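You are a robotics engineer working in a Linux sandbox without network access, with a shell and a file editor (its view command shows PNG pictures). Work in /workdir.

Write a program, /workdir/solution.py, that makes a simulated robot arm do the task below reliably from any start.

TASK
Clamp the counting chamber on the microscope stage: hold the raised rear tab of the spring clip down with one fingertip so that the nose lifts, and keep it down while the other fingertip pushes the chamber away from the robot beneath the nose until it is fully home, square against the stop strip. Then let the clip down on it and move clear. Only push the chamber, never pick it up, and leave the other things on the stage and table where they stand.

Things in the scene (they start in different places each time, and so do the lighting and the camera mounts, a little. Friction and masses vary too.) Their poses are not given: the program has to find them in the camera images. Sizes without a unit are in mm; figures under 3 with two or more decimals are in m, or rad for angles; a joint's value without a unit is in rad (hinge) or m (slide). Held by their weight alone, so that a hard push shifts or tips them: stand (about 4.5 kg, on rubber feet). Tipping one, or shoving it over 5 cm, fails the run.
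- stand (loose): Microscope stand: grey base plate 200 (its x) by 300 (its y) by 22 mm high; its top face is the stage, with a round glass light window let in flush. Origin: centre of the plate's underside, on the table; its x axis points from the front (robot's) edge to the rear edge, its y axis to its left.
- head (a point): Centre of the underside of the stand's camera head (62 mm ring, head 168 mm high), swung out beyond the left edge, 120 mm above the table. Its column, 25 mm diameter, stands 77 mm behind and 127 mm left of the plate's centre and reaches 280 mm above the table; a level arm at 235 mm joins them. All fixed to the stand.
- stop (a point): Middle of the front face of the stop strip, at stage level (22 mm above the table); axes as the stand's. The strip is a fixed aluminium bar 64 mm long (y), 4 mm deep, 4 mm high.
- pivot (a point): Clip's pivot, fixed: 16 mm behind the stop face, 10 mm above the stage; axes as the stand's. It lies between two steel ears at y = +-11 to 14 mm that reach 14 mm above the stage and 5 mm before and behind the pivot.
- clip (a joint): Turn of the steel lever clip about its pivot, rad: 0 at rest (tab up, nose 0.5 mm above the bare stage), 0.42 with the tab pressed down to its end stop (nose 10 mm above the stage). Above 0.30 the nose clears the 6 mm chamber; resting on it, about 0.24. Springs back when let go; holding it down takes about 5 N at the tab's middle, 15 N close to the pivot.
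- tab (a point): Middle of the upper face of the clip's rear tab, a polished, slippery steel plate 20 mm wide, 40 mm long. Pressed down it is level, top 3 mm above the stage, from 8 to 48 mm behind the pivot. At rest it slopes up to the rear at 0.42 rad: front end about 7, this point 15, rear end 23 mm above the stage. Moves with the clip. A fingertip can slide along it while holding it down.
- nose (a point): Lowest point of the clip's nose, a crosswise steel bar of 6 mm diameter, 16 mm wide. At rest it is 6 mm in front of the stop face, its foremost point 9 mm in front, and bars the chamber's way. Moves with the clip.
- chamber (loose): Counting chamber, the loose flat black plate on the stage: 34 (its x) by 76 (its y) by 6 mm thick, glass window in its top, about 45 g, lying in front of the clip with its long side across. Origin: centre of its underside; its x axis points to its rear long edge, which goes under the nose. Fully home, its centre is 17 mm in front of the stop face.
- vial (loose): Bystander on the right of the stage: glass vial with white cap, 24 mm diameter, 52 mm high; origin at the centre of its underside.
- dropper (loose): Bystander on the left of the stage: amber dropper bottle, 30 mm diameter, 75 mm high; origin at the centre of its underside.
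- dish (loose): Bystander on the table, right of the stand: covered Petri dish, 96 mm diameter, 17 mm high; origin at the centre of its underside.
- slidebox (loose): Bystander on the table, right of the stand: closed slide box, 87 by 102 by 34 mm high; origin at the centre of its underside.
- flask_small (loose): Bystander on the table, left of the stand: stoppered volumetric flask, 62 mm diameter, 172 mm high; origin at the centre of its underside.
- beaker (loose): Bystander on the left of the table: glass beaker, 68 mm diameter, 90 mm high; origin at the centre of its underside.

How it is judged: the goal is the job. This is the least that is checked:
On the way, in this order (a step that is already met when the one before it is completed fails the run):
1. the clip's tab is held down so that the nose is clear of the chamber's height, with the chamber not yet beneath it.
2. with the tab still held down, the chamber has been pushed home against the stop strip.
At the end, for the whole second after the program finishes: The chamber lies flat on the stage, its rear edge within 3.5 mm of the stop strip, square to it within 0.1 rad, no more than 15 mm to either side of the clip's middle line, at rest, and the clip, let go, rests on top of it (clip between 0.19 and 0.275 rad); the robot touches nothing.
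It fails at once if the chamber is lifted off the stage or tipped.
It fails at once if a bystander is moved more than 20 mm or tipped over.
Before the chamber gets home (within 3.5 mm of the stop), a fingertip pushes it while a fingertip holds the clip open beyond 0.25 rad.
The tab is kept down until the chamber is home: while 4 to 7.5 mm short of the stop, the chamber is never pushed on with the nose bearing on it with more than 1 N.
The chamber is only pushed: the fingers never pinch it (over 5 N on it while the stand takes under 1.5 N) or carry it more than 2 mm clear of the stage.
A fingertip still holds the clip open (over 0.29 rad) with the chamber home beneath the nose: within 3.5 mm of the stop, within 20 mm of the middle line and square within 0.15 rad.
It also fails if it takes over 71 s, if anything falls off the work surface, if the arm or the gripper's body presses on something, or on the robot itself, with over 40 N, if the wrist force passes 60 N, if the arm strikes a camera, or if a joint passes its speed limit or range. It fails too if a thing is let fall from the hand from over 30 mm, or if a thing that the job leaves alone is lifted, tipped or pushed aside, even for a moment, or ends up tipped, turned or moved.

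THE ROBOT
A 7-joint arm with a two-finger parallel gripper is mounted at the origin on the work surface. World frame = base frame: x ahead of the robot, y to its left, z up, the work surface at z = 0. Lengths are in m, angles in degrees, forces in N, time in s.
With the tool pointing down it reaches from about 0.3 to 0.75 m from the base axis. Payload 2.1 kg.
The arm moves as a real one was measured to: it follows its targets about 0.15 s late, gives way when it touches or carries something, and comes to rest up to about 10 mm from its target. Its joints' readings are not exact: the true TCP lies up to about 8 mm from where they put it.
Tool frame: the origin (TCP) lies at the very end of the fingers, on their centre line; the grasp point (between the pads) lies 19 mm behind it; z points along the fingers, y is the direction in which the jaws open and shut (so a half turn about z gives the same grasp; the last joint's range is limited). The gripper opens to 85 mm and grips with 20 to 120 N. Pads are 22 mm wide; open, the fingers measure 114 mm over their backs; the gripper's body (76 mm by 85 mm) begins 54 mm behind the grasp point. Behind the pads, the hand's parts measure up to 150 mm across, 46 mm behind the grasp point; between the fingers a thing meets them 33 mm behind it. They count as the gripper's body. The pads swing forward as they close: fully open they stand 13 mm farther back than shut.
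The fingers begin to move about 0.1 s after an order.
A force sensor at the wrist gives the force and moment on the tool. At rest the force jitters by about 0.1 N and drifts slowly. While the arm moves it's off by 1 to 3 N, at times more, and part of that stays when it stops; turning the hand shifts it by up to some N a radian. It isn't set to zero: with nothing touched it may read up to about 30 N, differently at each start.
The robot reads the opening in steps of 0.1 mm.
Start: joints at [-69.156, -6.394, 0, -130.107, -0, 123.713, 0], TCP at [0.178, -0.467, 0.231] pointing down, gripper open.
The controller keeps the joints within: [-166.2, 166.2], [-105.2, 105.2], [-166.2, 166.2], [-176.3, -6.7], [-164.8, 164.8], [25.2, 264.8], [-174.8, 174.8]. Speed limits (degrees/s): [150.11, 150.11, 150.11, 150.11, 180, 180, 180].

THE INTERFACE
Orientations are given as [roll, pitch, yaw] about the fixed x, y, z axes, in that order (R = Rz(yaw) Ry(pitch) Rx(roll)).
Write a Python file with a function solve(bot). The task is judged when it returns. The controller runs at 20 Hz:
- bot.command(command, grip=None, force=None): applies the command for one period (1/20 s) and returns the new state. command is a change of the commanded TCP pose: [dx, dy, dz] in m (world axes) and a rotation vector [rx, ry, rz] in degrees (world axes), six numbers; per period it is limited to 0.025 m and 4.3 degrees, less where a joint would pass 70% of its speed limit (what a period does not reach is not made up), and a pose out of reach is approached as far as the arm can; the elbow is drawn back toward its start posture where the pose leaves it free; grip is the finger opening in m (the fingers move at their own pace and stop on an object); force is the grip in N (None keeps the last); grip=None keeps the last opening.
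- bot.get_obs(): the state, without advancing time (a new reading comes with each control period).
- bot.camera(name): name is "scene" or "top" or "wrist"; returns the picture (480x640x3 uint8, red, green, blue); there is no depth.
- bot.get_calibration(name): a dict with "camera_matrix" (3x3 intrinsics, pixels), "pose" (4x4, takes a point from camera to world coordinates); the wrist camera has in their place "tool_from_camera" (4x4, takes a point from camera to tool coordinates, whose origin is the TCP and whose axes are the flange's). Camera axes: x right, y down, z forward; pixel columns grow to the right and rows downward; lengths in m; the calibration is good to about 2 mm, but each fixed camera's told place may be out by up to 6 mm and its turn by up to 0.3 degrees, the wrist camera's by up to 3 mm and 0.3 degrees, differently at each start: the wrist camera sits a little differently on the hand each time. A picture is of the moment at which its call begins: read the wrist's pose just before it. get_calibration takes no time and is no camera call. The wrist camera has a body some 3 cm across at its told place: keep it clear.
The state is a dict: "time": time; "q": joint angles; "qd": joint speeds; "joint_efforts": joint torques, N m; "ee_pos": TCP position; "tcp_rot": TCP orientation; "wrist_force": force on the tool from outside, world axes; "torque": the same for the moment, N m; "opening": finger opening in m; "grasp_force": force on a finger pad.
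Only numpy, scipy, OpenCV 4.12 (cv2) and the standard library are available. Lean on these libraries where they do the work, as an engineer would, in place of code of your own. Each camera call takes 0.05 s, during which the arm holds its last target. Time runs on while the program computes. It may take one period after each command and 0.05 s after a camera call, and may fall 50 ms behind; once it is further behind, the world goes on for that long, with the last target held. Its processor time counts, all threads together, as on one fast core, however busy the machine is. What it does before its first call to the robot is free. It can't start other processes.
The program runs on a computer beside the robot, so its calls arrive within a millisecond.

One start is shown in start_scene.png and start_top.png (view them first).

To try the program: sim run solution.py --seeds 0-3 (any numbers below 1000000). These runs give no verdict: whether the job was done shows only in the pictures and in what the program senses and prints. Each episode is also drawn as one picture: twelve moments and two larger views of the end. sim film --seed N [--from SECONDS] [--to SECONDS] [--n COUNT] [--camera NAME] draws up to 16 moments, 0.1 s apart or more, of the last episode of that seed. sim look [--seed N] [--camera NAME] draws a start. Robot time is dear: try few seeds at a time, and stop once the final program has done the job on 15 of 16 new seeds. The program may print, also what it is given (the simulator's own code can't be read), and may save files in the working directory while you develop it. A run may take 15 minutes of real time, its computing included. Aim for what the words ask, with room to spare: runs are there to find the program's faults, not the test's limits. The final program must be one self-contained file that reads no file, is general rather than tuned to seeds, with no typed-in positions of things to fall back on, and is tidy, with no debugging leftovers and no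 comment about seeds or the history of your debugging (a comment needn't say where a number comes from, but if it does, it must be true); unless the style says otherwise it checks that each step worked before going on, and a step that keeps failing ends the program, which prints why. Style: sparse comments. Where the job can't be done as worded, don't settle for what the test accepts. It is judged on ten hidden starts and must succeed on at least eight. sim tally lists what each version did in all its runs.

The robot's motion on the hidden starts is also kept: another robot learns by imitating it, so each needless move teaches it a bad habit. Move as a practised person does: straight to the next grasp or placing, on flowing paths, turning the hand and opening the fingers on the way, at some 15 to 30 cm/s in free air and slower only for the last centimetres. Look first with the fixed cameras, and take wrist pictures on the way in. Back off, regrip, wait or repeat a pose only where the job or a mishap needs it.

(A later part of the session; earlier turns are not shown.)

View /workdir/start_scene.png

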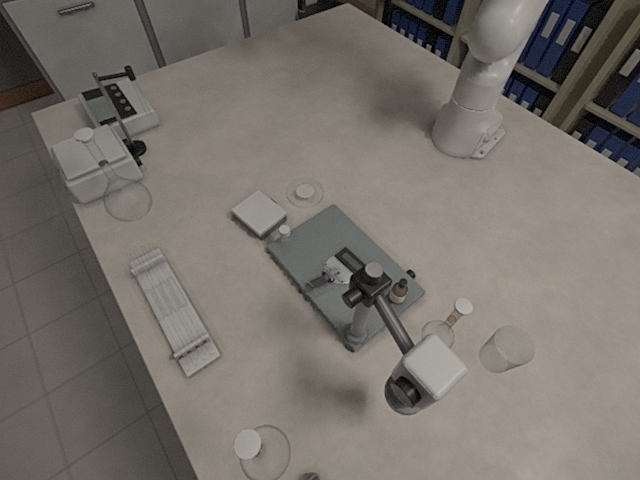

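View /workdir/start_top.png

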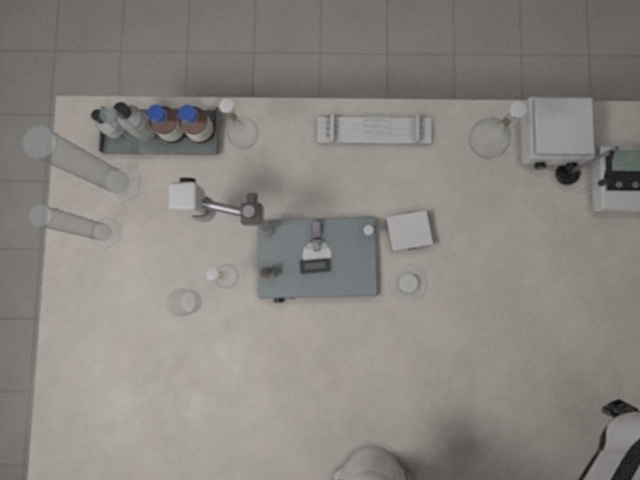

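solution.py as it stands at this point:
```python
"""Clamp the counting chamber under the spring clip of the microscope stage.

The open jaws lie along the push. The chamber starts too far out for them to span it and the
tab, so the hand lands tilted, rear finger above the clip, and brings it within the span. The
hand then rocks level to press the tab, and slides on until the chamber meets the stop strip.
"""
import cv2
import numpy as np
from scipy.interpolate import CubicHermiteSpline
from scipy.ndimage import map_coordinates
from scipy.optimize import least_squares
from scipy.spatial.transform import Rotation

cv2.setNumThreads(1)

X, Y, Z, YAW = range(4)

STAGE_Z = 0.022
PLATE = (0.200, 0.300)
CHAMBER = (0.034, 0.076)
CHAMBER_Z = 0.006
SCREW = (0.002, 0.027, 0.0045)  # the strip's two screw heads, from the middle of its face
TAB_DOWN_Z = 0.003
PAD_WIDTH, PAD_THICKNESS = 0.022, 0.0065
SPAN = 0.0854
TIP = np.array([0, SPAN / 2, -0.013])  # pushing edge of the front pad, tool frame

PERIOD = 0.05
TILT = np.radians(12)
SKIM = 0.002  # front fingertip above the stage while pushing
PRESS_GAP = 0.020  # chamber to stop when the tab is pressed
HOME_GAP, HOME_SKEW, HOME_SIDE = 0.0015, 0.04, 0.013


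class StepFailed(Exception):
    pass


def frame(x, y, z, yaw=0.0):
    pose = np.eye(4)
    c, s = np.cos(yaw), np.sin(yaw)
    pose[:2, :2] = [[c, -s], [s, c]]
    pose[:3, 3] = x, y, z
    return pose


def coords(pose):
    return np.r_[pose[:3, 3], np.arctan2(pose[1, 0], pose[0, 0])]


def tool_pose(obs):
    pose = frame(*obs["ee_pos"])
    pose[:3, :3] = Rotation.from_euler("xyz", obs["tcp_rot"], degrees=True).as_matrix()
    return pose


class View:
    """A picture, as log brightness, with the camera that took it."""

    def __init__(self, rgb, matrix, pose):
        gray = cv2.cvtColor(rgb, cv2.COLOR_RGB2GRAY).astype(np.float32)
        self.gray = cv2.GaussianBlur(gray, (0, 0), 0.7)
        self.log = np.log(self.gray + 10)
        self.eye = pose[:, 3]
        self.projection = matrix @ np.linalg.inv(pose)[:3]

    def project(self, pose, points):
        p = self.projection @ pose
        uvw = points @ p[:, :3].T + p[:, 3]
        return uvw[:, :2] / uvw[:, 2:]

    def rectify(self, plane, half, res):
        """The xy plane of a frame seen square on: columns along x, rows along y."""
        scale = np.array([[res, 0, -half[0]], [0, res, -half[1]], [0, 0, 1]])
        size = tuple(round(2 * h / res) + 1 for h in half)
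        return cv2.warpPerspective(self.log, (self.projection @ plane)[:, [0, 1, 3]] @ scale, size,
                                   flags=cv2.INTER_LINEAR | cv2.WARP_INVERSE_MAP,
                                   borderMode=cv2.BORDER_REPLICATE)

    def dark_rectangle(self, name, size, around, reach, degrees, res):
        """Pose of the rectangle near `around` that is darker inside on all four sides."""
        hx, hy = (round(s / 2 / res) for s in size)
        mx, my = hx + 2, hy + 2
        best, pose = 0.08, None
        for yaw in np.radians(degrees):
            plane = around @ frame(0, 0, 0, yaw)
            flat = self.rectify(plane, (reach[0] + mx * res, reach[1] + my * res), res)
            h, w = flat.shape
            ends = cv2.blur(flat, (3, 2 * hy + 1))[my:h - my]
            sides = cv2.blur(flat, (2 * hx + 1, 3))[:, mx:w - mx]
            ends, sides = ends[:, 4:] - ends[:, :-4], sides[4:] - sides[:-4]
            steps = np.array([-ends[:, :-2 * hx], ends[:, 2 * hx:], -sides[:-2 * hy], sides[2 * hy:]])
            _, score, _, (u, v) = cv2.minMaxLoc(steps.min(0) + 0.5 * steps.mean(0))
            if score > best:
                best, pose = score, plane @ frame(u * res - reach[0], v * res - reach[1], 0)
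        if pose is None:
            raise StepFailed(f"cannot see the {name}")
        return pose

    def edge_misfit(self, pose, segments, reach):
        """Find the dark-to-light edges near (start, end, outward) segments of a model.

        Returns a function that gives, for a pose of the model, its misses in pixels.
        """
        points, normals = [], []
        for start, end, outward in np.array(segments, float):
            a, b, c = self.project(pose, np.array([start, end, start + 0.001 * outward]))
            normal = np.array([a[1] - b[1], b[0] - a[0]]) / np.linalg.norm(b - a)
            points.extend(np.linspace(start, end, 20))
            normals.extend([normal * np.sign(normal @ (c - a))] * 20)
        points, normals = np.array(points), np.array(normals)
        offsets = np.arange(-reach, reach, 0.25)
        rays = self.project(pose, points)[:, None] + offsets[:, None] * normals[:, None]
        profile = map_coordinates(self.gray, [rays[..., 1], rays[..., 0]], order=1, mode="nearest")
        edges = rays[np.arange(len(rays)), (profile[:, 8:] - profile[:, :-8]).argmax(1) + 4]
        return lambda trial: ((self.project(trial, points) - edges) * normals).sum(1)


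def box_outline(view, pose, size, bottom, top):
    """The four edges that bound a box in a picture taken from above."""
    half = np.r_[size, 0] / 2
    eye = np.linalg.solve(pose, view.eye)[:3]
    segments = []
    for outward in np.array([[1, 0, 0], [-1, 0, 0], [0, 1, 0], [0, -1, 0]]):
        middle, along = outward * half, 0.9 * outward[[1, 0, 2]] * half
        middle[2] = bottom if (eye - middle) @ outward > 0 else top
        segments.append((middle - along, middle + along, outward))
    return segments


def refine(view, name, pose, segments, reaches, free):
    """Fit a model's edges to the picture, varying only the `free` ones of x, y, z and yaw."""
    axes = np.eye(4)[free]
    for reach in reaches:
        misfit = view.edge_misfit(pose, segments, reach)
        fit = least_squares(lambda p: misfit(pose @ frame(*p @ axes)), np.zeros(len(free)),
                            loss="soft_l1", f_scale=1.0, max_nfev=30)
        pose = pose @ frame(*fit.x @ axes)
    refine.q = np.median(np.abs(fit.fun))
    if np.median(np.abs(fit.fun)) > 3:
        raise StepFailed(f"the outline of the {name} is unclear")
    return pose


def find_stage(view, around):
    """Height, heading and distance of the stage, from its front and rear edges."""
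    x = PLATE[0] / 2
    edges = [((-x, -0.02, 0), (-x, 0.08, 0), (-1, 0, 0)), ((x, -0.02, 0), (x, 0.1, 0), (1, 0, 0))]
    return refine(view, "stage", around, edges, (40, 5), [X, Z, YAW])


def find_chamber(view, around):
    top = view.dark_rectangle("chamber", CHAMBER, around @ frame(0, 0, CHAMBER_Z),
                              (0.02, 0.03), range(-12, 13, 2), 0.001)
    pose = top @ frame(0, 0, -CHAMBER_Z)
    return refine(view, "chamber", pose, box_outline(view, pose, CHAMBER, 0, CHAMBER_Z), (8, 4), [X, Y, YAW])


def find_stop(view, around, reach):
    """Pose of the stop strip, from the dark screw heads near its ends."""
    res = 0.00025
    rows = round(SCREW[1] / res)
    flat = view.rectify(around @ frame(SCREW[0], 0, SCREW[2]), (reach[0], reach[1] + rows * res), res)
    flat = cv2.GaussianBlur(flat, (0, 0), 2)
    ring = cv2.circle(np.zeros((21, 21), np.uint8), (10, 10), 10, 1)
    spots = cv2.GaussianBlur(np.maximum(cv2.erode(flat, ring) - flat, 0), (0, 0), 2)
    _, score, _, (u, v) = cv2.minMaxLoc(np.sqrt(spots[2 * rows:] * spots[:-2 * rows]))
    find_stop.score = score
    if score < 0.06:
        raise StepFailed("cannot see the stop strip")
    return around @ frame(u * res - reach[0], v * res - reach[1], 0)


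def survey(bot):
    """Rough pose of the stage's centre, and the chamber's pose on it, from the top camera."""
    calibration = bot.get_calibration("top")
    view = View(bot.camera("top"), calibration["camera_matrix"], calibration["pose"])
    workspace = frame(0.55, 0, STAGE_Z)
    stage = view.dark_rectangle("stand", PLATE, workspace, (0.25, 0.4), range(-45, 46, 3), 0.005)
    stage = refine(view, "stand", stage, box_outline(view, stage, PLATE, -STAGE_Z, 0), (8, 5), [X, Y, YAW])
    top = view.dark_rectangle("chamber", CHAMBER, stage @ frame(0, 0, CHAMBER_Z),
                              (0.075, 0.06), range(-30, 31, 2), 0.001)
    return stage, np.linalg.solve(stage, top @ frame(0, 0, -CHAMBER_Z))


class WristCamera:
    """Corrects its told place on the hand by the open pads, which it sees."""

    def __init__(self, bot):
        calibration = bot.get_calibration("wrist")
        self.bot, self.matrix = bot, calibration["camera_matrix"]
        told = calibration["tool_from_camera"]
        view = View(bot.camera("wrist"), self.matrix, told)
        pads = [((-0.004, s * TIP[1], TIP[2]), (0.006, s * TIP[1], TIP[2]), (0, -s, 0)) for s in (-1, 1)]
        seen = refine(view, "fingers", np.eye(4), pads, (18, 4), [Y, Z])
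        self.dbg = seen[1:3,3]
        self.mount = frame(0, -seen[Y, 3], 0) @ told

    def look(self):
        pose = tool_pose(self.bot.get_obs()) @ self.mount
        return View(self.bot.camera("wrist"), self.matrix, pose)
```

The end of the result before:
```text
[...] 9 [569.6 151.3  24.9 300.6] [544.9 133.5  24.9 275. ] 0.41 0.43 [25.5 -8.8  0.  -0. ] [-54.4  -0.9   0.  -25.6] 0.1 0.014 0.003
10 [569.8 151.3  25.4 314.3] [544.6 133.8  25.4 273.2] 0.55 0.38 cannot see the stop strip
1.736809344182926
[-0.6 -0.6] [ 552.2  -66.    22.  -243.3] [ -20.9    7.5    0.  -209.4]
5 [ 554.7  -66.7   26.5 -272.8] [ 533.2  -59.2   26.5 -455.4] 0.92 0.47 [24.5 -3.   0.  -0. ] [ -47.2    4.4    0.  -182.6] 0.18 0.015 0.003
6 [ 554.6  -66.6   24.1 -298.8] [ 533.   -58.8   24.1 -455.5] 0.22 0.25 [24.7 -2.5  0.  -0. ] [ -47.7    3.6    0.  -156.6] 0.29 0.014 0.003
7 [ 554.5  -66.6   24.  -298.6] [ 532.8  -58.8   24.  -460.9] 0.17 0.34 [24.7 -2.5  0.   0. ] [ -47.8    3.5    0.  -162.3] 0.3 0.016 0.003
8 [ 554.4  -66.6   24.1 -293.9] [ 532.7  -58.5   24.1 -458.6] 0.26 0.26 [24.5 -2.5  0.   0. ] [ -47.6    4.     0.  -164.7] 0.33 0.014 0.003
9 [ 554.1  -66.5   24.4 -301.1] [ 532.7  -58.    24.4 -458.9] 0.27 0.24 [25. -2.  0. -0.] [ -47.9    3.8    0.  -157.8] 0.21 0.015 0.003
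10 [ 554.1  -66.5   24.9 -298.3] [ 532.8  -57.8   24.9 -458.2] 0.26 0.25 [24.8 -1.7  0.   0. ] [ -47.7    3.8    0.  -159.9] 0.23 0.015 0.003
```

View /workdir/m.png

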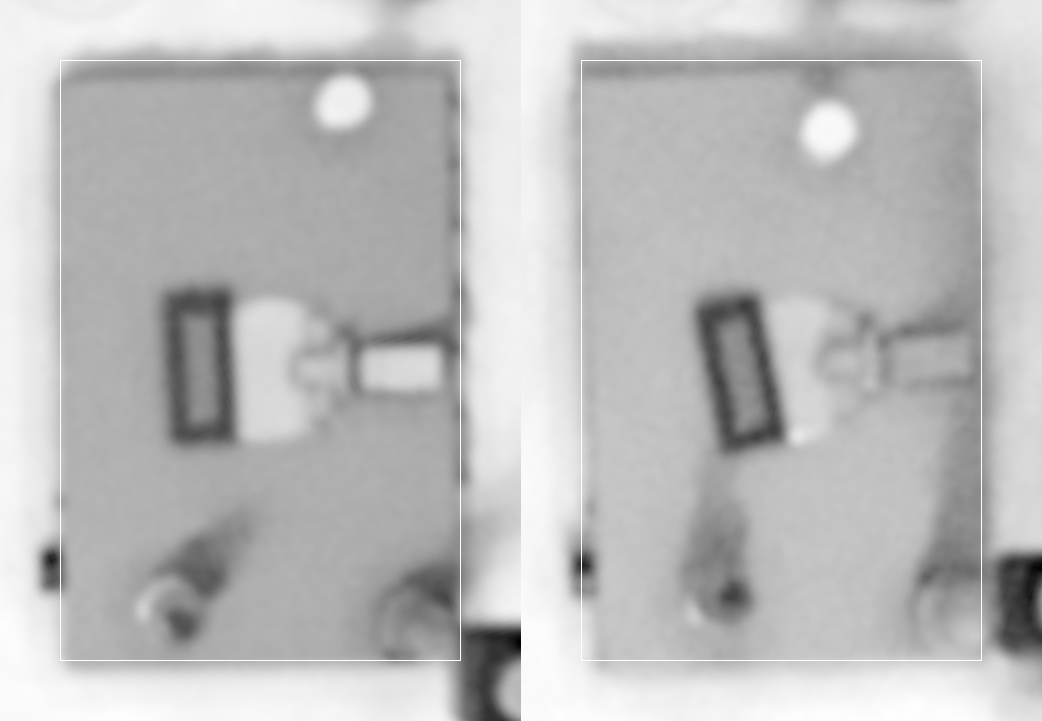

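```bash
cd /workdir; python3 - <<'E'
s=open('solution.py').read()
s=s.replace('''        return lambda trial: ((self.project(trial, points) - edges) * normals).sum(1)''','''        inside = ((edges > 3) & (edges < np.array(self.gray.shape[::-1]) - 4)).all(1)
        return lambda trial: ((self.project(trial, points) - edges) * normals).sum(1) * inside''')
s=s.replace('loss="soft_l1", f_scale=1.0, max_nfev=30','loss="cauchy", f_scale=reach / 4, max_nfev=30')
s=s.replace('(8, 5), [X, Y, YAW]','(12,), [X, Y, YAW]').replace('(40, 5)','(40, 10, 4)')
s=s.replace('((-x, -0.02, 0), (-x, 0.08, 0), (-1, 0, 0)), ((x, -0.02, 0), (x, 0.1, 0), (1, 0, 0))','((-x, -0.04, 0), (-x, 0.08, 0), (-1, 0, 0)), ((x, -0.04, 0), (x, 0.09, 0), (1, 0, 0))')
a=s.index('    ring = cv2');b=s.index('    _, score, _, (u, v) = cv2.minMaxLoc(np.sqrt')
s=s[:a]+'''    beside = np.zeros((23, 1), np.uint8)
    beside[[0, -1]] = 1
    spots = cv2.GaussianBlur(np.maximum(cv2.erode(flat, beside) - flat, 0), (0, 0), 2)
'''+s[b:]
s+='''

class Hand:
    """Servoes the front fingertip along smooth paths.

    A state is (x, y, z, heading, tilt): the pad's pushing edge, the height of the fingertip's
    lowest point, the direction of the push, and the angle that raises the rear finger.
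    """

    LAG, GAIN, INTEGRAL_GAIN = 0.12, 0.6, 3.5
    MAX_TRIM = np.repeat([0.025, 0.07], 3)
    MAX_FORCE = 30

    def __init__(self, bot):
        self.bot, self.obs = bot, bot.get_obs()
        self.position = self.obs["ee_pos"]
        self.rotation = Rotation.from_euler("xyz", self.obs["tcp_rot"], degrees=True)
        self.state, self.rate = self.measured(), np.zeros(5)
        self.trim = np.zeros(6)
        self.clock = self.obs["time"]
        self.forces = [self.obs["wrist_force"]]
        self.tare()

    @staticmethod
    def tcp(state):
        x, y, z, heading, tilt = state
        rotation = Rotation.from_euler("xz", [np.pi + tilt, heading - np.pi / 2])
        return np.array([x, y, z + PAD_THICKNESS * np.sin(tilt)]) - rotation.apply(TIP), rotation

    def measured(self, base=np.eye(4)):
        pose = np.linalg.solve(base, tool_pose(self.obs))
        x, y, z, _ = pose @ np.r_[TIP, 1]
        ahead = -pose[:3, 1]
        return np.array([x, y, z - PAD_THICKNESS * ahead[Z], np.arctan2(ahead[Y], ahead[X]), np.arcsin(ahead[Z])])

    def tare(self):
        self.zero = np.mean(self.forces[-3:], axis=0)

    def force(self, base):
        return base[:3, :3].T @ (self.forces[-1] - self.zero)

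    def move(self, base, goal, duration, velocity=(0, 0, 0), until=None):
        """Carry on to (x, y, z, tilt) in `base`, arriving at `velocity`. True if `until` cut it short."""
        end = np.r_[(base @ np.r_[goal[:3], 1])[:3], coords(base)[YAW], goal[3]]
        end_rate = np.r_[base[:3, :3] @ velocity, 0, 0]
        start = max(self.clock, self.bot.get_obs()["time"] - 2 * PERIOD)
        finish = start + PERIOD * max(3, round(duration / PERIOD))
        path = CubicHermiteSpline([start, finish], [self.state, end], [self.rate, end_rate])
        while self.clock < finish - PERIOD / 2:
            self.follow(path)
            if np.linalg.norm(self.force(base)) > self.MAX_FORCE:
                raise StepFailed("the hand met an unexpected force")
            if until and until():
                self.rate = np.zeros(5)
                return True
        return False

    def follow(self, path):
        obs = self.bot.get_obs()
        position, rotation = self.tcp(path(obs["time"]))
        turn = rotation * Rotation.from_euler("xyz", obs["tcp_rot"], degrees=True).inv()
        error = np.r_[position - obs["ee_pos"], turn.as_rotvec()]
        self.trim += self.INTEGRAL_GAIN * PERIOD * error
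        self.trim = np.clip(self.trim, -self.MAX_TRIM, self.MAX_TRIM)
        correction = self.GAIN * error + self.trim

        self.clock = min(obs["time"] + PERIOD, path.x[-1])
        self.state, self.rate = path(self.clock), path(self.clock, 1)
        position, rotation = self.tcp(self.state + self.LAG * self.rate)
        position, rotation = position + correction[:3], Rotation.from_rotvec(correction[3:]) * rotation
        turn = rotation * self.rotation.inv()
        self.obs = self.bot.command(np.r_[position - self.position, turn.as_rotvec(degrees=True)])
        self.position, self.rotation = position, rotation
        self.forces.append(self.obs["wrist_force"])


def behind(chamber):
    """Where the fingertip lands, clear of the chamber's front edge."""
    x, y, _, yaw = coords(chamber)
    return x - CHAMBER[0] / 2 / np.cos(yaw) - PAD_WIDTH / 2 * abs(np.tan(yaw)) - 0.008, y


def approach(hand, camera, stage, chamber):
    """Swing in over the stage and measure in passing. Returns the stop, and the chamber from it."""
    x, y = behind(chamber)
    view_point = np.array([x, y - 0.02, 0.085, TILT])
    distance = np.linalg.norm(view_point[:3] - hand.measured(stage)[:3])
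    hand.move(stage, view_point, distance / 0.21, velocity=(0.005, 0.07, -0.075))
    for tries_left in (2, 1, 0):
        try:
            view = camera.look()
            seen = find_stage(view, stage)
            stop = find_stop(view, seen, (0.06, 0.03))
            return stop, np.linalg.solve(stop, find_chamber(view, seen @ chamber))
        except StepFailed:
            if not tries_left:
                raise
            view_point += (0.008, 0.008, -0.012, 0)
            hand.move(stage, view_point, 0.5)


def land(hand, stop, chamber):
    """Set the fingertip down in front of the chamber. Returns the stop, with its height as felt."""
    x, y = behind(chamber)
    down = (0, 0, -0.015)
    hand.move(stop, (x, y, 0.007, TILT), 0.95, down)
    hand.tare()
    if not hand.move(stop, (x, y, -0.008, TILT), 1.0, down, until=lambda: hand.force(stop)[Z] > 2):
        raise StepFailed("the fingertip did not reach the stage")
    height = hand.measured(stop)[Z]
    if height > 0.0045:
        raise StepFailed("the fingertip landed on something above the stage")
    return stop @ frame(0, 0, height)


def lane(chamber, gap):
    """Fingertip (x, y) that leaves `gap` to the stop, easing the chamber onto the middle line."""
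    x, y = chamber[:2, 3]
    travel = max(0, -x - CHAMBER[0] / 2 - max(gap, 0.004))
    return -CHAMBER[0] - gap, np.sign(y) * max(0, abs(y) - 0.25 * travel)


def press_tab(hand, stop, chamber):
    """Bring the chamber within the jaws' span, and rock the rear finger down on the tab."""
    x, y = lane(chamber, PRESS_GAP + 0.003)
    travel = x - hand.measured(stop)[X]
    hand.rate[Z] = 0.008
    hand.move(stop, (x, y, SKIM, TILT), 0.4 + abs(travel) / 0.06, velocity=(0.008, 0, 0))
    if hand.measured(stop)[X] < x - 0.004:
        raise StepFailed("the chamber does not slide")
    pressed = (*lane(chamber, PRESS_GAP), SKIM, LEVEL)
    hand.move(stop, pressed, 1.0)
    if not (tab_is_down(hand, stop) or hand.move(stop, pressed, 1.5, until=lambda: tab_is_down(hand, stop))):
        raise StepFailed("the rear finger is not holding the tab down")


def tab_is_down(hand, stop):
    _, _, z, _, tilt = hand.measured(stop)
    rear_z = z + (SPAN + 2 * PAD_THICKNESS) * np.sin(tilt)
    return rear_z < TAB_DOWN_Z + 0.0015 and hand.force(stop)[Z] > 1.5


def push_home(hand, camera, stop, chamber):
    ahead = (0.012, 0, 0)
    hand.move(stop, (*lane(chamber, 0.004), SKIM, LEVEL), 0.8, ahead)
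    drag = hand.force(stop)[X]
    hand.move(stop, (*lane(chamber, -0.005), SKIM, LEVEL), 0.75, ahead, until=lambda: hand.force(stop)[X] < drag - 3.5)
    print("home", tab_is_down(hand, stop), seat(camera, stop))


def seat(camera, stop):
    view = camera.look()
    stop = find_stop(view, stop, (0.005, 0.005))
    home = stop @ frame(-CHAMBER[0] / 2, 0, 0)
    return coords(np.linalg.solve(home, find_chamber(view, home))).round(4), find_stop.score


def release(hand, stop):
    x, y = hand.measured(stop)[:2]
    hand.move(stop, (x - 0.003, y, SKIM + 0.001, LEVEL), 0.4, velocity=(-0.005, 0, 0.01))
    hand.move(stop, (x - 0.005, y, 0.016, LEVEL), 0.5, velocity=(0, 0, 0.04))
    hand.move(stop, (x - 0.015, y, 0.08, LEVEL), 0.55)


def solve(bot):
    try:
        stage, chamber = survey(bot)
        camera = WristCamera(bot)
        hand = Hand(bot)
        stop, chamber = approach(hand, camera, stage, chamber)
        stop = land(hand, stop, chamber)
        press_tab(hand, stop, chamber)
        push_home(hand, camera, stop, chamber)
        release(hand, stop)
        print(seat(camera, stop))
    except StepFailed as failure:
        print(f"Stopped: {failure}.")
'''
s=s.replace("SKIM =","LEVEL = np.radians(0.6)\nSKIM =",1)
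open('solution.py','w').write(s)
E
cat > wrap.txt <<'E'

import pickle as _pk
_D=dict(log=[],pics=[],ev=[])
def _w(name):
    f=globals()[name]
    def g(*a,**k):
        _D['phase']=name; r=f(*a,**k); _D[name]=r; return r
    globals()[name]=g
for _n in ('survey','approach','land','press_tab','push_home','release'): _w(_n)
_f=Hand.follow
def _follow(self,path):
    _f(self,path); _D['log'].append(dict(ph=_D['phase'],obs=self.obs,ref=self.state.copy(),trim=self.trim.copy(),zero=self.zero))
Hand.follow=_follow
_solve=solve
def solve(bot):
    class B:
        def __getattr__(s,n): return getattr(bot,n)
        def camera(s,n):
            o=bot.get_obs();im=bot.camera(n);_D['pics'].append((n,o,im,_D.get('phase')));return im
    _D['cal']={n:bot.get_calibration(n) for n in('top','wrist')}
    try: _solve(B())
    finally:
        name='d/r_%d.pkl'%(int(_D['pics'][0][2].sum())%100000)
        np.set_printoptions(precision=1,suppress=True)
        if 'land' in _D: print('chamber',coords(_D['approach'][1])*1e3,'stop/top',coords(np.linalg.solve(_D['survey'][0],_D['approach'][0]))*1e3,'touch dz %.1f'%((_D['land']-_D['approach'][0])[2,3]*1e3))
        print(name);_pk.dump(_D,open(name,'wb'))
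E
cat > show.py <<'E'
from solution import *
import pickle,sys
np.set_printoptions(precision=1,suppress=True,linewidth=200,formatter={'float':'{:6.1f}'.format})
D=pickle.load(open(sys.argv[1],'rb'));S=D.get('land',D['survey'][0]);k=np.array([1e3,1e3,1e3,57.3,57.3])
h=Hand.__new__(Hand)
for i,l in enumerate(D['log']):
    if i%(6 if l['ph']=='approach' else int(sys.argv[2])):continue
    h.obs=l['obs'];r=l['ref'].copy();r[:3]=np.linalg.solve(S,np.r_[r[:3],1])[:3];r[3]-=coords(S)[3]
    print('%5.2f %-6s'%(h.obs['time'],l['ph'][:6]),(r*k)[[0,1,2,4]],h.measured(S)*k,S[:3,:3].T@(h.obs['wrist_force']-l['zero']),'%.1f'%(h.obs['opening']*1e3))
I=[p[2][...,::-1] for p in D['pics'][1:]][-4:];I+=[I[0]*0]*(4-len(I))
cv2.imwrite('m.png',np.vstack([np.hstack(I[:2]),np.hstack(I[2:])]))
E
cat solution.py wrap.txt > dev.py; sim run dev.py --seeds 2 | tee out; python3 show.py $(grep -o 'd/r_.*pkl' out) 1
```

View /workdir/m.png

```text
seed 2: ran (9.9 s)
  peaks (forces smoothed over 0.04 s; joint_speed as a share of its limit): {'wrist_N': 20.1, 'joint_speed': 0.37}
  printed:
    home True (array([-0.0022,  0.0084,  0.    , -0.0756]), 0.6354343891143799)
    (array([-0.0002,  0.0085,  0.    ,  0.0005]), 0.7486792802810669)
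    chamber [ -47.8    3.7    0.  -162.7] stop/top [ 26.6  -1.    1.3 -82.6] touch dz 2.4
    d/r_3381.pkl
seed 2 drawn, picture: /workdir/pics/film_4_2.png
1 run
 0.15 approa [-301.0 -516.8  218.5    0.0] [-301.3 -517.2  218.6   37.9    0.0] [  -0.1   -0.0    0.1] 85.4
 0.45 approa [-290.8 -496.9  215.2    0.6] [-292.3 -503.8  213.8   37.6    0.0] [  -0.1   -1.4   -0.7] 85.4
 0.75 approa [-268.1 -452.2  207.5    1.8] [-267.2 -452.5  208.3   33.8    1.3] [   0.4   -0.6    0.0] 85.4
 1.05 approa [-236.7 -389.5  195.8    3.4] [-237.4 -388.2  195.6   29.0    3.2] [  -0.0   -0.6    0.2] 85.4
 1.35 approa [-200.3 -315.6  180.9    5.3] [-200.4 -317.2  180.9   23.4    5.1] [  -1.1   -1.4   -1.0] 85.4
 1.65 approa [-162.6 -237.0  163.3    7.3] [-165.6 -232.7  166.8   18.0    7.3] [  -0.3    0.5    0.0] 85.4
 1.95 approa [-127.5 -160.6  143.5    9.2] [-133.1 -162.2  144.2   11.9    9.7] [  -1.9   -1.2   -0.0] 85.4
 2.25 approa [ -98.7  -93.1  122.3   10.7] [ -97.7  -89.3  123.0    7.9   10.7] [  -0.2   -0.2    0.5] 85.4
 2.55 approa [ -79.9  -41.1  100.1   11.7] [ -80.8  -41.3  100.2    4.9   11.7] [  -0.8   -0.8    0.6] 85.4
 2.90 land   [ -74.6   -8.3   73.1   12.0] [ -72.8   -8.1   72.5    4.0   11.7] [  -0.8    0.5   -0.6] 85.4
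 2.95 land   [ -74.7   -5.8   68.5   12.0] [ -73.2   -7.3   69.0    4.1   11.7] [  -0.2   -0.7    0.4] 85.4
 3.00 land   [ -74.7   -3.7   63.7   12.0] [ -73.2   -6.5   65.5    4.0   11.7] [   0.2   -1.0    0.9] 85.4
 3.05 land   [ -74.7   -1.9   58.7   12.0] [ -73.3   -5.0   61.4    3.8   11.8] [   0.2   -1.4    0.9] 85.4
 3.10 land   [ -74.7   -0.4   53.6   12.0] [ -73.7   -2.8   56.4    3.6   11.9] [   0.0   -0.3    0.4] 85.4
 3.15 land   [ -74.8    0.9   48.5   12.0] [ -74.4   -0.0   50.7    3.3   11.9] [   0.4   -0.4    1.1] 85.4
 3.20 land   [ -74.8    1.9   43.4   12.0] [ -75.4    2.6   44.2    2.9   11.9] [  -0.5   -0.4    0.7] 85.4
 3.25 land   [ -74.8    2.6   38.3   12.0] [ -76.3    4.7   37.6    2.5   11.8] [  -0.7    0.0    0.2] 85.4
 3.30 land   [ -74.8    3.2   33.4   12.0] [ -77.0    5.7   31.1    2.1   11.8] [  -0.2   -0.3    0.0] 85.4
 3.35 land   [ -74.8    3.6   28.7   12.0] [ -77.0    5.5   25.2    1.7   11.8] [   0.0   -0.2    0.1] 85.4
 3.40 land   [ -74.8    3.8   24.2   12.0] [ -76.2    4.4   20.3    1.2   11.9] [  -0.5   -0.2   -0.2] 85.4
 3.45 land   [ -74.8    3.9   20.0   12.0] [ -75.0    2.9   16.4    0.8   11.9] [  -0.7   -0.1   -0.2] 85.4
 3.50 land   [ -74.8    4.0   16.1   12.0] [ -73.5    1.5   13.3    0.5   12.0] [  -0.2   -0.7    0.1] 85.4
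 3.55 land   [ -74.8    3.9   12.7   12.0] [ -72.4    0.8   10.8    0.2   12.1] [   0.3   -0.7    0.1] 85.4
 3.60 land   [ -74.8    3.9    9.8   12.0] [ -71.8    1.1    8.6   -0.0   12.2] [   0.0   -1.0    0.5] 85.4
 3.65 land   [ -74.8    3.8    7.5   12.0] [ -72.1    2.3    6.6   -0.2   12.1] [   0.2   -1.1    0.2] 85.4
 3.70 land   [ -74.8    3.7    5.7   12.0] [ -73.0    4.1    4.7   -0.3   12.1] [  -0.0   -0.8    0.3] 85.4
 3.75 land   [ -74.8    3.7    4.6   12.0] [ -73.7    5.6    3.1   -0.3   12.0] [  -0.6    0.0    0.2] 85.4
 3.80 land   [ -74.8    3.7    3.8   12.0] [ -74.2    6.5    1.9   -0.2   12.0] [  -0.3    1.0   -0.0] 85.4
 3.85 land   [ -74.8    3.7    3.1   12.0] [ -74.2    6.6    1.4   -0.2   12.0] [  -0.5    0.8    0.0] 85.4
 3.90 land   [ -74.8    3.7    2.3   12.0] [ -73.8    5.6    1.3   -0.2   12.1] [  -0.3    0.8    0.3] 85.4
 3.95 land   [ -74.8    3.7    1.6   12.0] [ -73.2    4.1    1.4   -0.4   12.2] [   0.1    0.6    0.1] 85.4
 4.00 land   [ -74.8    3.7    0.8   12.0] [ -72.6    2.5    1.4   -0.5   12.2] [   0.0    0.5   -0.1] 85.4
 4.05 land   [ -74.8    3.7    0.1   12.0] [ -72.3    1.3    1.3   -0.6   12.3] [   0.6   -0.3   -0.2] 85.4
 4.10 land   [ -74.8    3.7   -0.7   12.0] [ -72.3    0.9    1.0   -0.7   12.2] [   0.2   -0.3    0.2] 85.4
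 4.15 land   [ -74.8    3.7   -1.4   12.0] [ -72.7    1.5    0.3   -0.6   12.2] [  -0.1   -1.0    1.1] 85.4
 4.20 land   [ -74.8    3.7   -2.2   12.0] [ -72.6    1.4   -0.0   -0.4   12.2] [  -2.5   -0.9    7.3] 85.4
 4.25 press_ [ -74.5    3.7   -1.7   12.0] [ -72.7    1.6   -0.0   -0.2   12.2] [  -1.3   -3.3    7.5] 85.4
 4.30 press_ [ -73.8    3.6   -1.3   12.0] [ -72.7    1.6   -0.1   -0.0   12.2] [  -1.5   -2.6    8.3] 85.4
 4.35 press_ [ -72.6    3.4   -0.9   12.0] [ -72.7    1.6   -0.0    0.1   12.2] [  -1.9   -2.7    7.6] 85.4
 4.40 press_ [ -71.1    3.3   -0.4   12.0] [ -72.5    1.6    0.1    0.1   12.2] [  -2.9   -1.9    6.6] 85.4
 4.45 press_ [ -69.4    3.0   -0.0   12.0] [ -72.3    1.6    0.2    0.0   12.2] [  -4.0   -1.6    5.3] 85.4
 4.50 press_ [ -67.5    2.8    0.4   12.0] [ -72.1    1.7    0.3   -0.1   12.1] [  -3.5   -0.4    2.3] 85.4
 4.55 press_ [ -65.6    2.6    0.8   12.0] [ -70.5    2.1    0.8   -0.1   12.2] [  -1.1    0.2   -0.4] 85.4
 4.60 press_ [ -63.6    2.4    1.1   12.0] [ -67.0    2.9    1.5   -0.2   12.4] [  -0.7    0.1   -0.1] 85.4
 4.65 press_ [ -61.8    2.2    1.4   12.0] [ -62.7    3.8    2.2   -0.2   12.7] [  -0.4   -0.0    0.4] 85.4
 4.70 press_ [ -60.1    2.0    1.7   12.0] [ -58.2    4.4    2.6   -0.2   12.9] [   0.1    0.0    0.8] 85.4
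 4.75 press_ [ -58.7    1.9    1.8   12.0] [ -54.4    4.8    2.5   -0.2   13.1] [   0.5    0.3    0.5] 85.4
 4.80 press_ [ -57.6    1.8    2.0   12.0] [ -51.9    5.1    1.7   -0.2   13.1] [   0.4    0.6    0.2] 85.4
 4.85 press_ [ -57.0    1.7    2.0   12.0] [ -51.0    4.9    0.5   -0.1   13.0] [  -0.2    1.0    1.3] 85.4
 4.90 press_ [ -56.6    1.7    2.0   11.9] [ -51.0    4.9    0.1   -0.1   12.8] [  -2.6    0.2    8.4] 85.4
 4.95 press_ [ -56.3    1.7    2.0   11.7] [ -51.1    4.9    0.3   -0.1   12.7] [   0.4    0.9    4.1] 85.4
 5.00 press_ [ -56.0    1.7    2.0   11.3] [ -51.2    4.7    0.5   -0.1   12.6] [   1.5    1.2    1.3] 85.4
 5.05 press_ [ -55.7    1.7    2.0   10.8] [ -51.9    4.2    0.5   -0.1   12.1] [   0.6    1.4    1.1] 85.4
 5.10 press_ [ -55.4    1.6    2.0   10.2] [ -53.1    2.9    0.6   -0.1   11.5] [   0.9    0.9   -0.1] 85.4
 5.15 press_ [ -55.2    1.6    2.0    9.5] [ -54.7    0.9    0.7   -0.1   10.6] [  -0.6   -0.3   -0.5] 85.4
 5.20 press_ [ -55.0    1.5    2.0    8.8] [ -56.1   -1.1    1.1   -0.1    9.6] [  -0.4    0.1   -0.9] 85.4
 5.25 press_ [ -54.8    1.5    2.0    8.0] [ -56.7   -2.4    1.8   -0.1    8.6] [  -0.3    0.2   -0.1] 85.4
 5.30 press_ [ -54.6    1.4    2.0    7.2] [ -56.3   -2.7    2.7   -0.0    7.7] [  -0.5   -0.0   -0.5] 85.4
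 5.35 press_ [ -54.5    1.4    2.0    6.3] [ -55.4   -1.8    3.5   -0.0    6.8] [  -0.2    0.1   -0.1] 85.4
 5.40 press_ [ -54.4    1.3    2.0    5.4] [ -54.5   -0.2    4.0    0.0    5.9] [  -2.1   -0.5    2.8] 85.4
 5.45 press_ [ -54.3    1.3    2.0    4.6] [ -54.1    0.9    4.1    0.0    5.0] [  -1.9   -1.5    3.1] 85.4
 5.50 press_ [ -54.2    1.2    2.0    3.8] [ -54.0    1.2    4.1   -0.0    4.0] [  -2.8   -1.7    3.8] 85.4
 5.55 press_ [ -54.1    1.2    2.0    3.1] [ -54.2    1.0    3.8   -0.0    3.1] [  -3.0   -0.2    4.6] 85.4
 5.60 press_ [ -54.1    1.1    2.0    2.4] [ -54.4    0.9    3.5    0.0    2.3] [  -3.4    0.3    5.4] 85.4
 5.65 press_ [ -54.1    1.1    2.0    1.8] [ -54.7    0.7    3.3    0.0    1.6] [  -3.9   -0.1    6.0] 85.4
 5.70 press_ [ -54.0    1.0    2.0    1.3] [ -55.0    0.6    3.2    0.1    1.0] [  -4.3   -0.3    7.4] 85.4
 5.75 press_ [ -54.0    1.0    2.0    0.9] [ -55.1    0.5    3.7    0.1    0.5] [  -5.9   -0.8   10.2] 85.4
 5.80 press_ [ -54.0    1.0    2.0    0.7] [ -55.1    0.5    4.5    0.1    0.1] [  -3.9   -0.6    7.2] 85.4
 5.85 press_ [ -54.0    1.0    2.0    0.6] [ -54.7    0.6    5.0    0.1   -0.0] [  -3.7   -1.3    6.9] 85.4
 5.90 press_ [ -54.0    1.0    2.0    0.6] [ -54.3    0.8    4.8    0.0   -0.1] [  -3.3   -1.4    7.1] 85.4
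 5.95 press_ [ -54.0    1.0    2.0    0.6] [ -54.4    0.9    4.5    0.0   -0.1] [  -5.3   -1.9   11.0] 85.4
 6.00 push_h [ -53.9    1.0    2.0    0.6] [ -54.3    1.0    4.5    0.0   -0.1] [  -5.3   -2.0   11.1] 85.4
 6.05 push_h [ -53.4    1.0    2.0    0.6] [ -54.4    1.0    4.5   -0.0   -0.1] [  -5.4   -2.0   11.3] 85.4
 6.10 push_h [ -52.8    0.9    2.0    0.6] [ -54.4    1.0    4.5   -0.0   -0.1] [  -5.2   -1.9   11.2] 85.4
 6.15 push_h [ -51.9    0.8    2.0    0.6] [ -54.3    1.0    4.5   -0.0   -0.1] [  -5.4   -1.6   11.3] 85.4
 6.20 push_h [ -50.9    0.8    2.0    0.6] [ -54.3    1.0    4.6   -0.0   -0.1] [  -6.0   -1.4   11.0] 85.4
 6.25 push_h [ -49.8    0.7    2.0    0.6] [ -54.1    0.9    4.6   -0.0   -0.1] [  -5.1   -1.2    8.9] 85.4
 6.30 push_h [ -48.5    0.6    2.0    0.6] [ -53.4    1.0    4.6    0.0   -0.1] [  -5.1   -0.6    8.9] 85.4
 6.35 push_h [ -47.2    0.5    2.0    0.6] [ -52.0    1.1    4.5    0.0    0.0] [  -5.3    0.4    8.5] 85.4
 6.40 push_h [ -45.8    0.4    2.0    0.6] [ -49.9    1.3    4.3    0.1    0.1] [  -5.6   -0.4    8.8] 85.4
 6.45 push_h [ -44.5    0.3    2.0    0.6] [ -47.3    1.3    4.1    0.1    0.2] [  -4.5    0.3    9.2] 85.4
 6.50 push_h [ -43.1    0.2    2.0    0.6] [ -44.4    1.3    3.8    0.1    0.4] [  -4.7    0.1    9.8] 85.4
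 6.55 push_h [ -41.8    0.2    2.0    0.6] [ -41.6    1.2    3.5    0.1    0.6] [  -4.5    0.6   10.4] 85.4
 6.60 push_h [ -40.7    0.1    2.0    0.6] [ -39.2    1.1    3.2    0.1    0.7] [  -5.3   -0.1   11.0] 85.4
 6.65 push_h [ -39.6    0.0    2.0    0.6] [ -37.5    1.0    3.0    0.0    0.8] [  -5.9    0.1   11.7] 85.4
 6.70 push_h [ -38.7    0.0    2.0    0.6] [ -36.5    1.0    2.9    0.0    0.8] [  -6.3    0.5   12.3] 85.4
 6.75 push_h [ -38.0    0.0    2.0    0.6] [ -36.2    1.0    2.9    0.0    0.9] [  -6.4    0.3   12.7] 85.4
 6.80 push_h [ -37.4   -0.0    2.0    0.6] [ -36.2    1.0    2.8    0.0    0.9] [  -6.7    0.2   13.4] 85.4
 6.85 push_h [ -36.8    0.0    2.0    0.6] [ -36.2    1.0    2.8    0.0    0.9] [  -7.4    0.0   14.2] 85.4
 6.90 push_h [ -36.2   -0.0    2.0    0.6] [ -36.1    1.0    2.8    0.0    0.9] [  -8.3    0.2   14.6] 85.4
 6.95 push_h [ -35.6    0.0    2.0    0.6] [ -36.1    1.0    2.8    0.0    0.9] [  -8.9    0.3   14.9] 85.4
 7.00 push_h [ -35.0   -0.0    2.0    0.6] [ -36.1    1.0    2.9    0.0    0.8] [  -8.9    0.6   14.2] 85.4
 7.05 push_h [ -34.4    0.0    2.0    0.6] [ -35.9    1.0    3.0    0.0    0.8] [  -8.9    1.2   12.9] 85.4
 7.10 push_h [ -33.8   -0.0    2.0    0.6] [ -35.8    0.9    3.0    0.0    0.7] [ -10.3    0.9   15.1] 85.4
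 7.20 releas [ -34.5    0.1    2.0    0.6] [ -35.8    0.9    3.5    0.0    0.5] [ -11.2    0.8   15.5] 85.4
 7.25 releas [ -35.2    0.3    2.0    0.6] [ -35.8    0.9    3.7    0.0    0.4] [ -10.6    0.6   15.2] 85.4
 7.30 releas [ -36.1    0.5    2.0    0.6] [ -35.9    1.0    3.6    0.0    0.3] [ -10.0    0.5   15.8] 85.4
 7.35 releas [ -37.0    0.6    2.1    0.6] [ -35.9    1.0    3.6    0.0    0.3] [ -10.1    0.2   16.1] 85.4
 7.40 releas [ -37.8    0.8    2.3    0.6] [ -36.0    1.0    3.5    0.1    0.3] [  -9.4   -0.0   16.7] 85.4
 7.45 releas [ -38.4    0.9    2.6    0.6] [ -36.0    1.0    3.4    0.1    0.3] [  -8.9   -0.2   17.2] 85.4
 7.50 releas [ -38.8    0.9    3.0    0.6] [ -36.1    1.0    3.4    0.0    0.3] [  -8.6   -0.3   17.7] 85.4
 7.55 releas [ -39.1    0.9    3.6    0.6] [ -36.1    1.0    3.4    0.0    0.3] [  -8.5   -0.3   18.1] 85.4
 7.60 releas [ -39.4    0.9    4.4    0.6] [ -36.1    1.0    3.3    0.0    0.3] [  -8.5   -0.3   18.4] 85.4
 7.65 releas [ -39.6    0.9    5.3    0.6] [ -36.1    1.0    3.4    0.0    0.3] [  -7.9   -0.5   17.3] 85.4
 7.70 releas [ -39.9    0.9    6.4    0.6] [ -36.1    1.0    3.6   -0.0    0.3] [  -6.0   -0.0   14.6] 85.4
 7.75 releas [ -40.2    0.9    7.6    0.6] [ -36.1    1.0    3.7   -0.0    0.3] [  -4.7   -0.0   12.5] 85.4
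 7.80 releas [ -40.4    0.9    9.0    0.6] [ -36.2    1.1    3.7   -0.0    0.3] [  -3.2    0.1   10.1] 85.4
 7.85 releas [ -40.6    0.9   10.6    0.6] [ -36.2    1.1    3.9   -0.0    0.3] [  -1.5    0.1    7.0] 85.4
 7.90 releas [ -40.7    0.9   12.2    0.6] [ -36.1    1.1    4.1   -0.0    0.4] [  -0.1    0.2    3.8] 85.4
 7.95 releas [ -40.8    0.9   14.1    0.6] [ -36.1    1.1    4.4   -0.0    0.4] [   0.8    0.3    2.1] 85.4
 8.00 releas [ -40.8    0.9   16.0    0.6] [ -36.0    1.1    5.1   -0.0    0.4] [   0.3    0.2    1.8] 85.4
 8.05 releas [ -41.1    0.9   19.1    0.6] [ -35.8    1.1    6.7   -0.0    0.6] [   0.0    0.3    1.5] 85.4
 8.10 releas [ -41.7    0.9   24.3    0.6] [ -35.5    1.2    9.5   -0.0    0.8] [   0.1   -0.0    1.1] 85.4
 8.15 releas [ -42.7    0.9   30.9    0.6] [ -35.1    1.5   13.9   -0.0    1.1] [   0.4   -0.4   -1.4] 85.4
 8.20 releas [ -43.8    0.9   38.5    0.6] [ -34.8    1.8   20.7   -0.0    1.4] [   0.3   -0.2   -1.8] 85.4
 8.25 releas [ -45.2    0.9   46.6    0.6] [ -35.2    2.0   30.7   -0.0    1.6] [   0.3    0.6   -2.2] 85.4
 8.30 releas [ -46.5    0.9   54.8    0.6] [ -36.4    2.0   43.5   -0.0    1.6] [  -0.0    0.6   -1.3] 85.4
 8.35 releas [ -47.8    0.9   62.6    0.6] [ -38.7    1.7   58.4   -0.0    1.5] [   0.5    0.7   -0.6] 85.4
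 8.40 releas [ -49.0    0.9   69.5    0.6] [ -42.2    1.4   73.6   -0.1    1.3] [   1.2    0.6    0.7] 85.4
 8.45 releas [ -50.0    0.9   75.0    0.6] [ -46.6    1.0   87.0   -0.1    1.1] [   1.7   -0.5    1.6] 85.4
 8.50 releas [ -50.6    0.9   78.7    0.6] [ -51.7    0.5   96.7   -0.0    0.9] [   0.6   -0.4    2.7] 85.4
 8.55 releas [ -50.8    0.9   80.0    0.6] [ -56.6    0.1  101.1   -0.0    0.7] [  -0.0    0.8    3.1] 85.4
```

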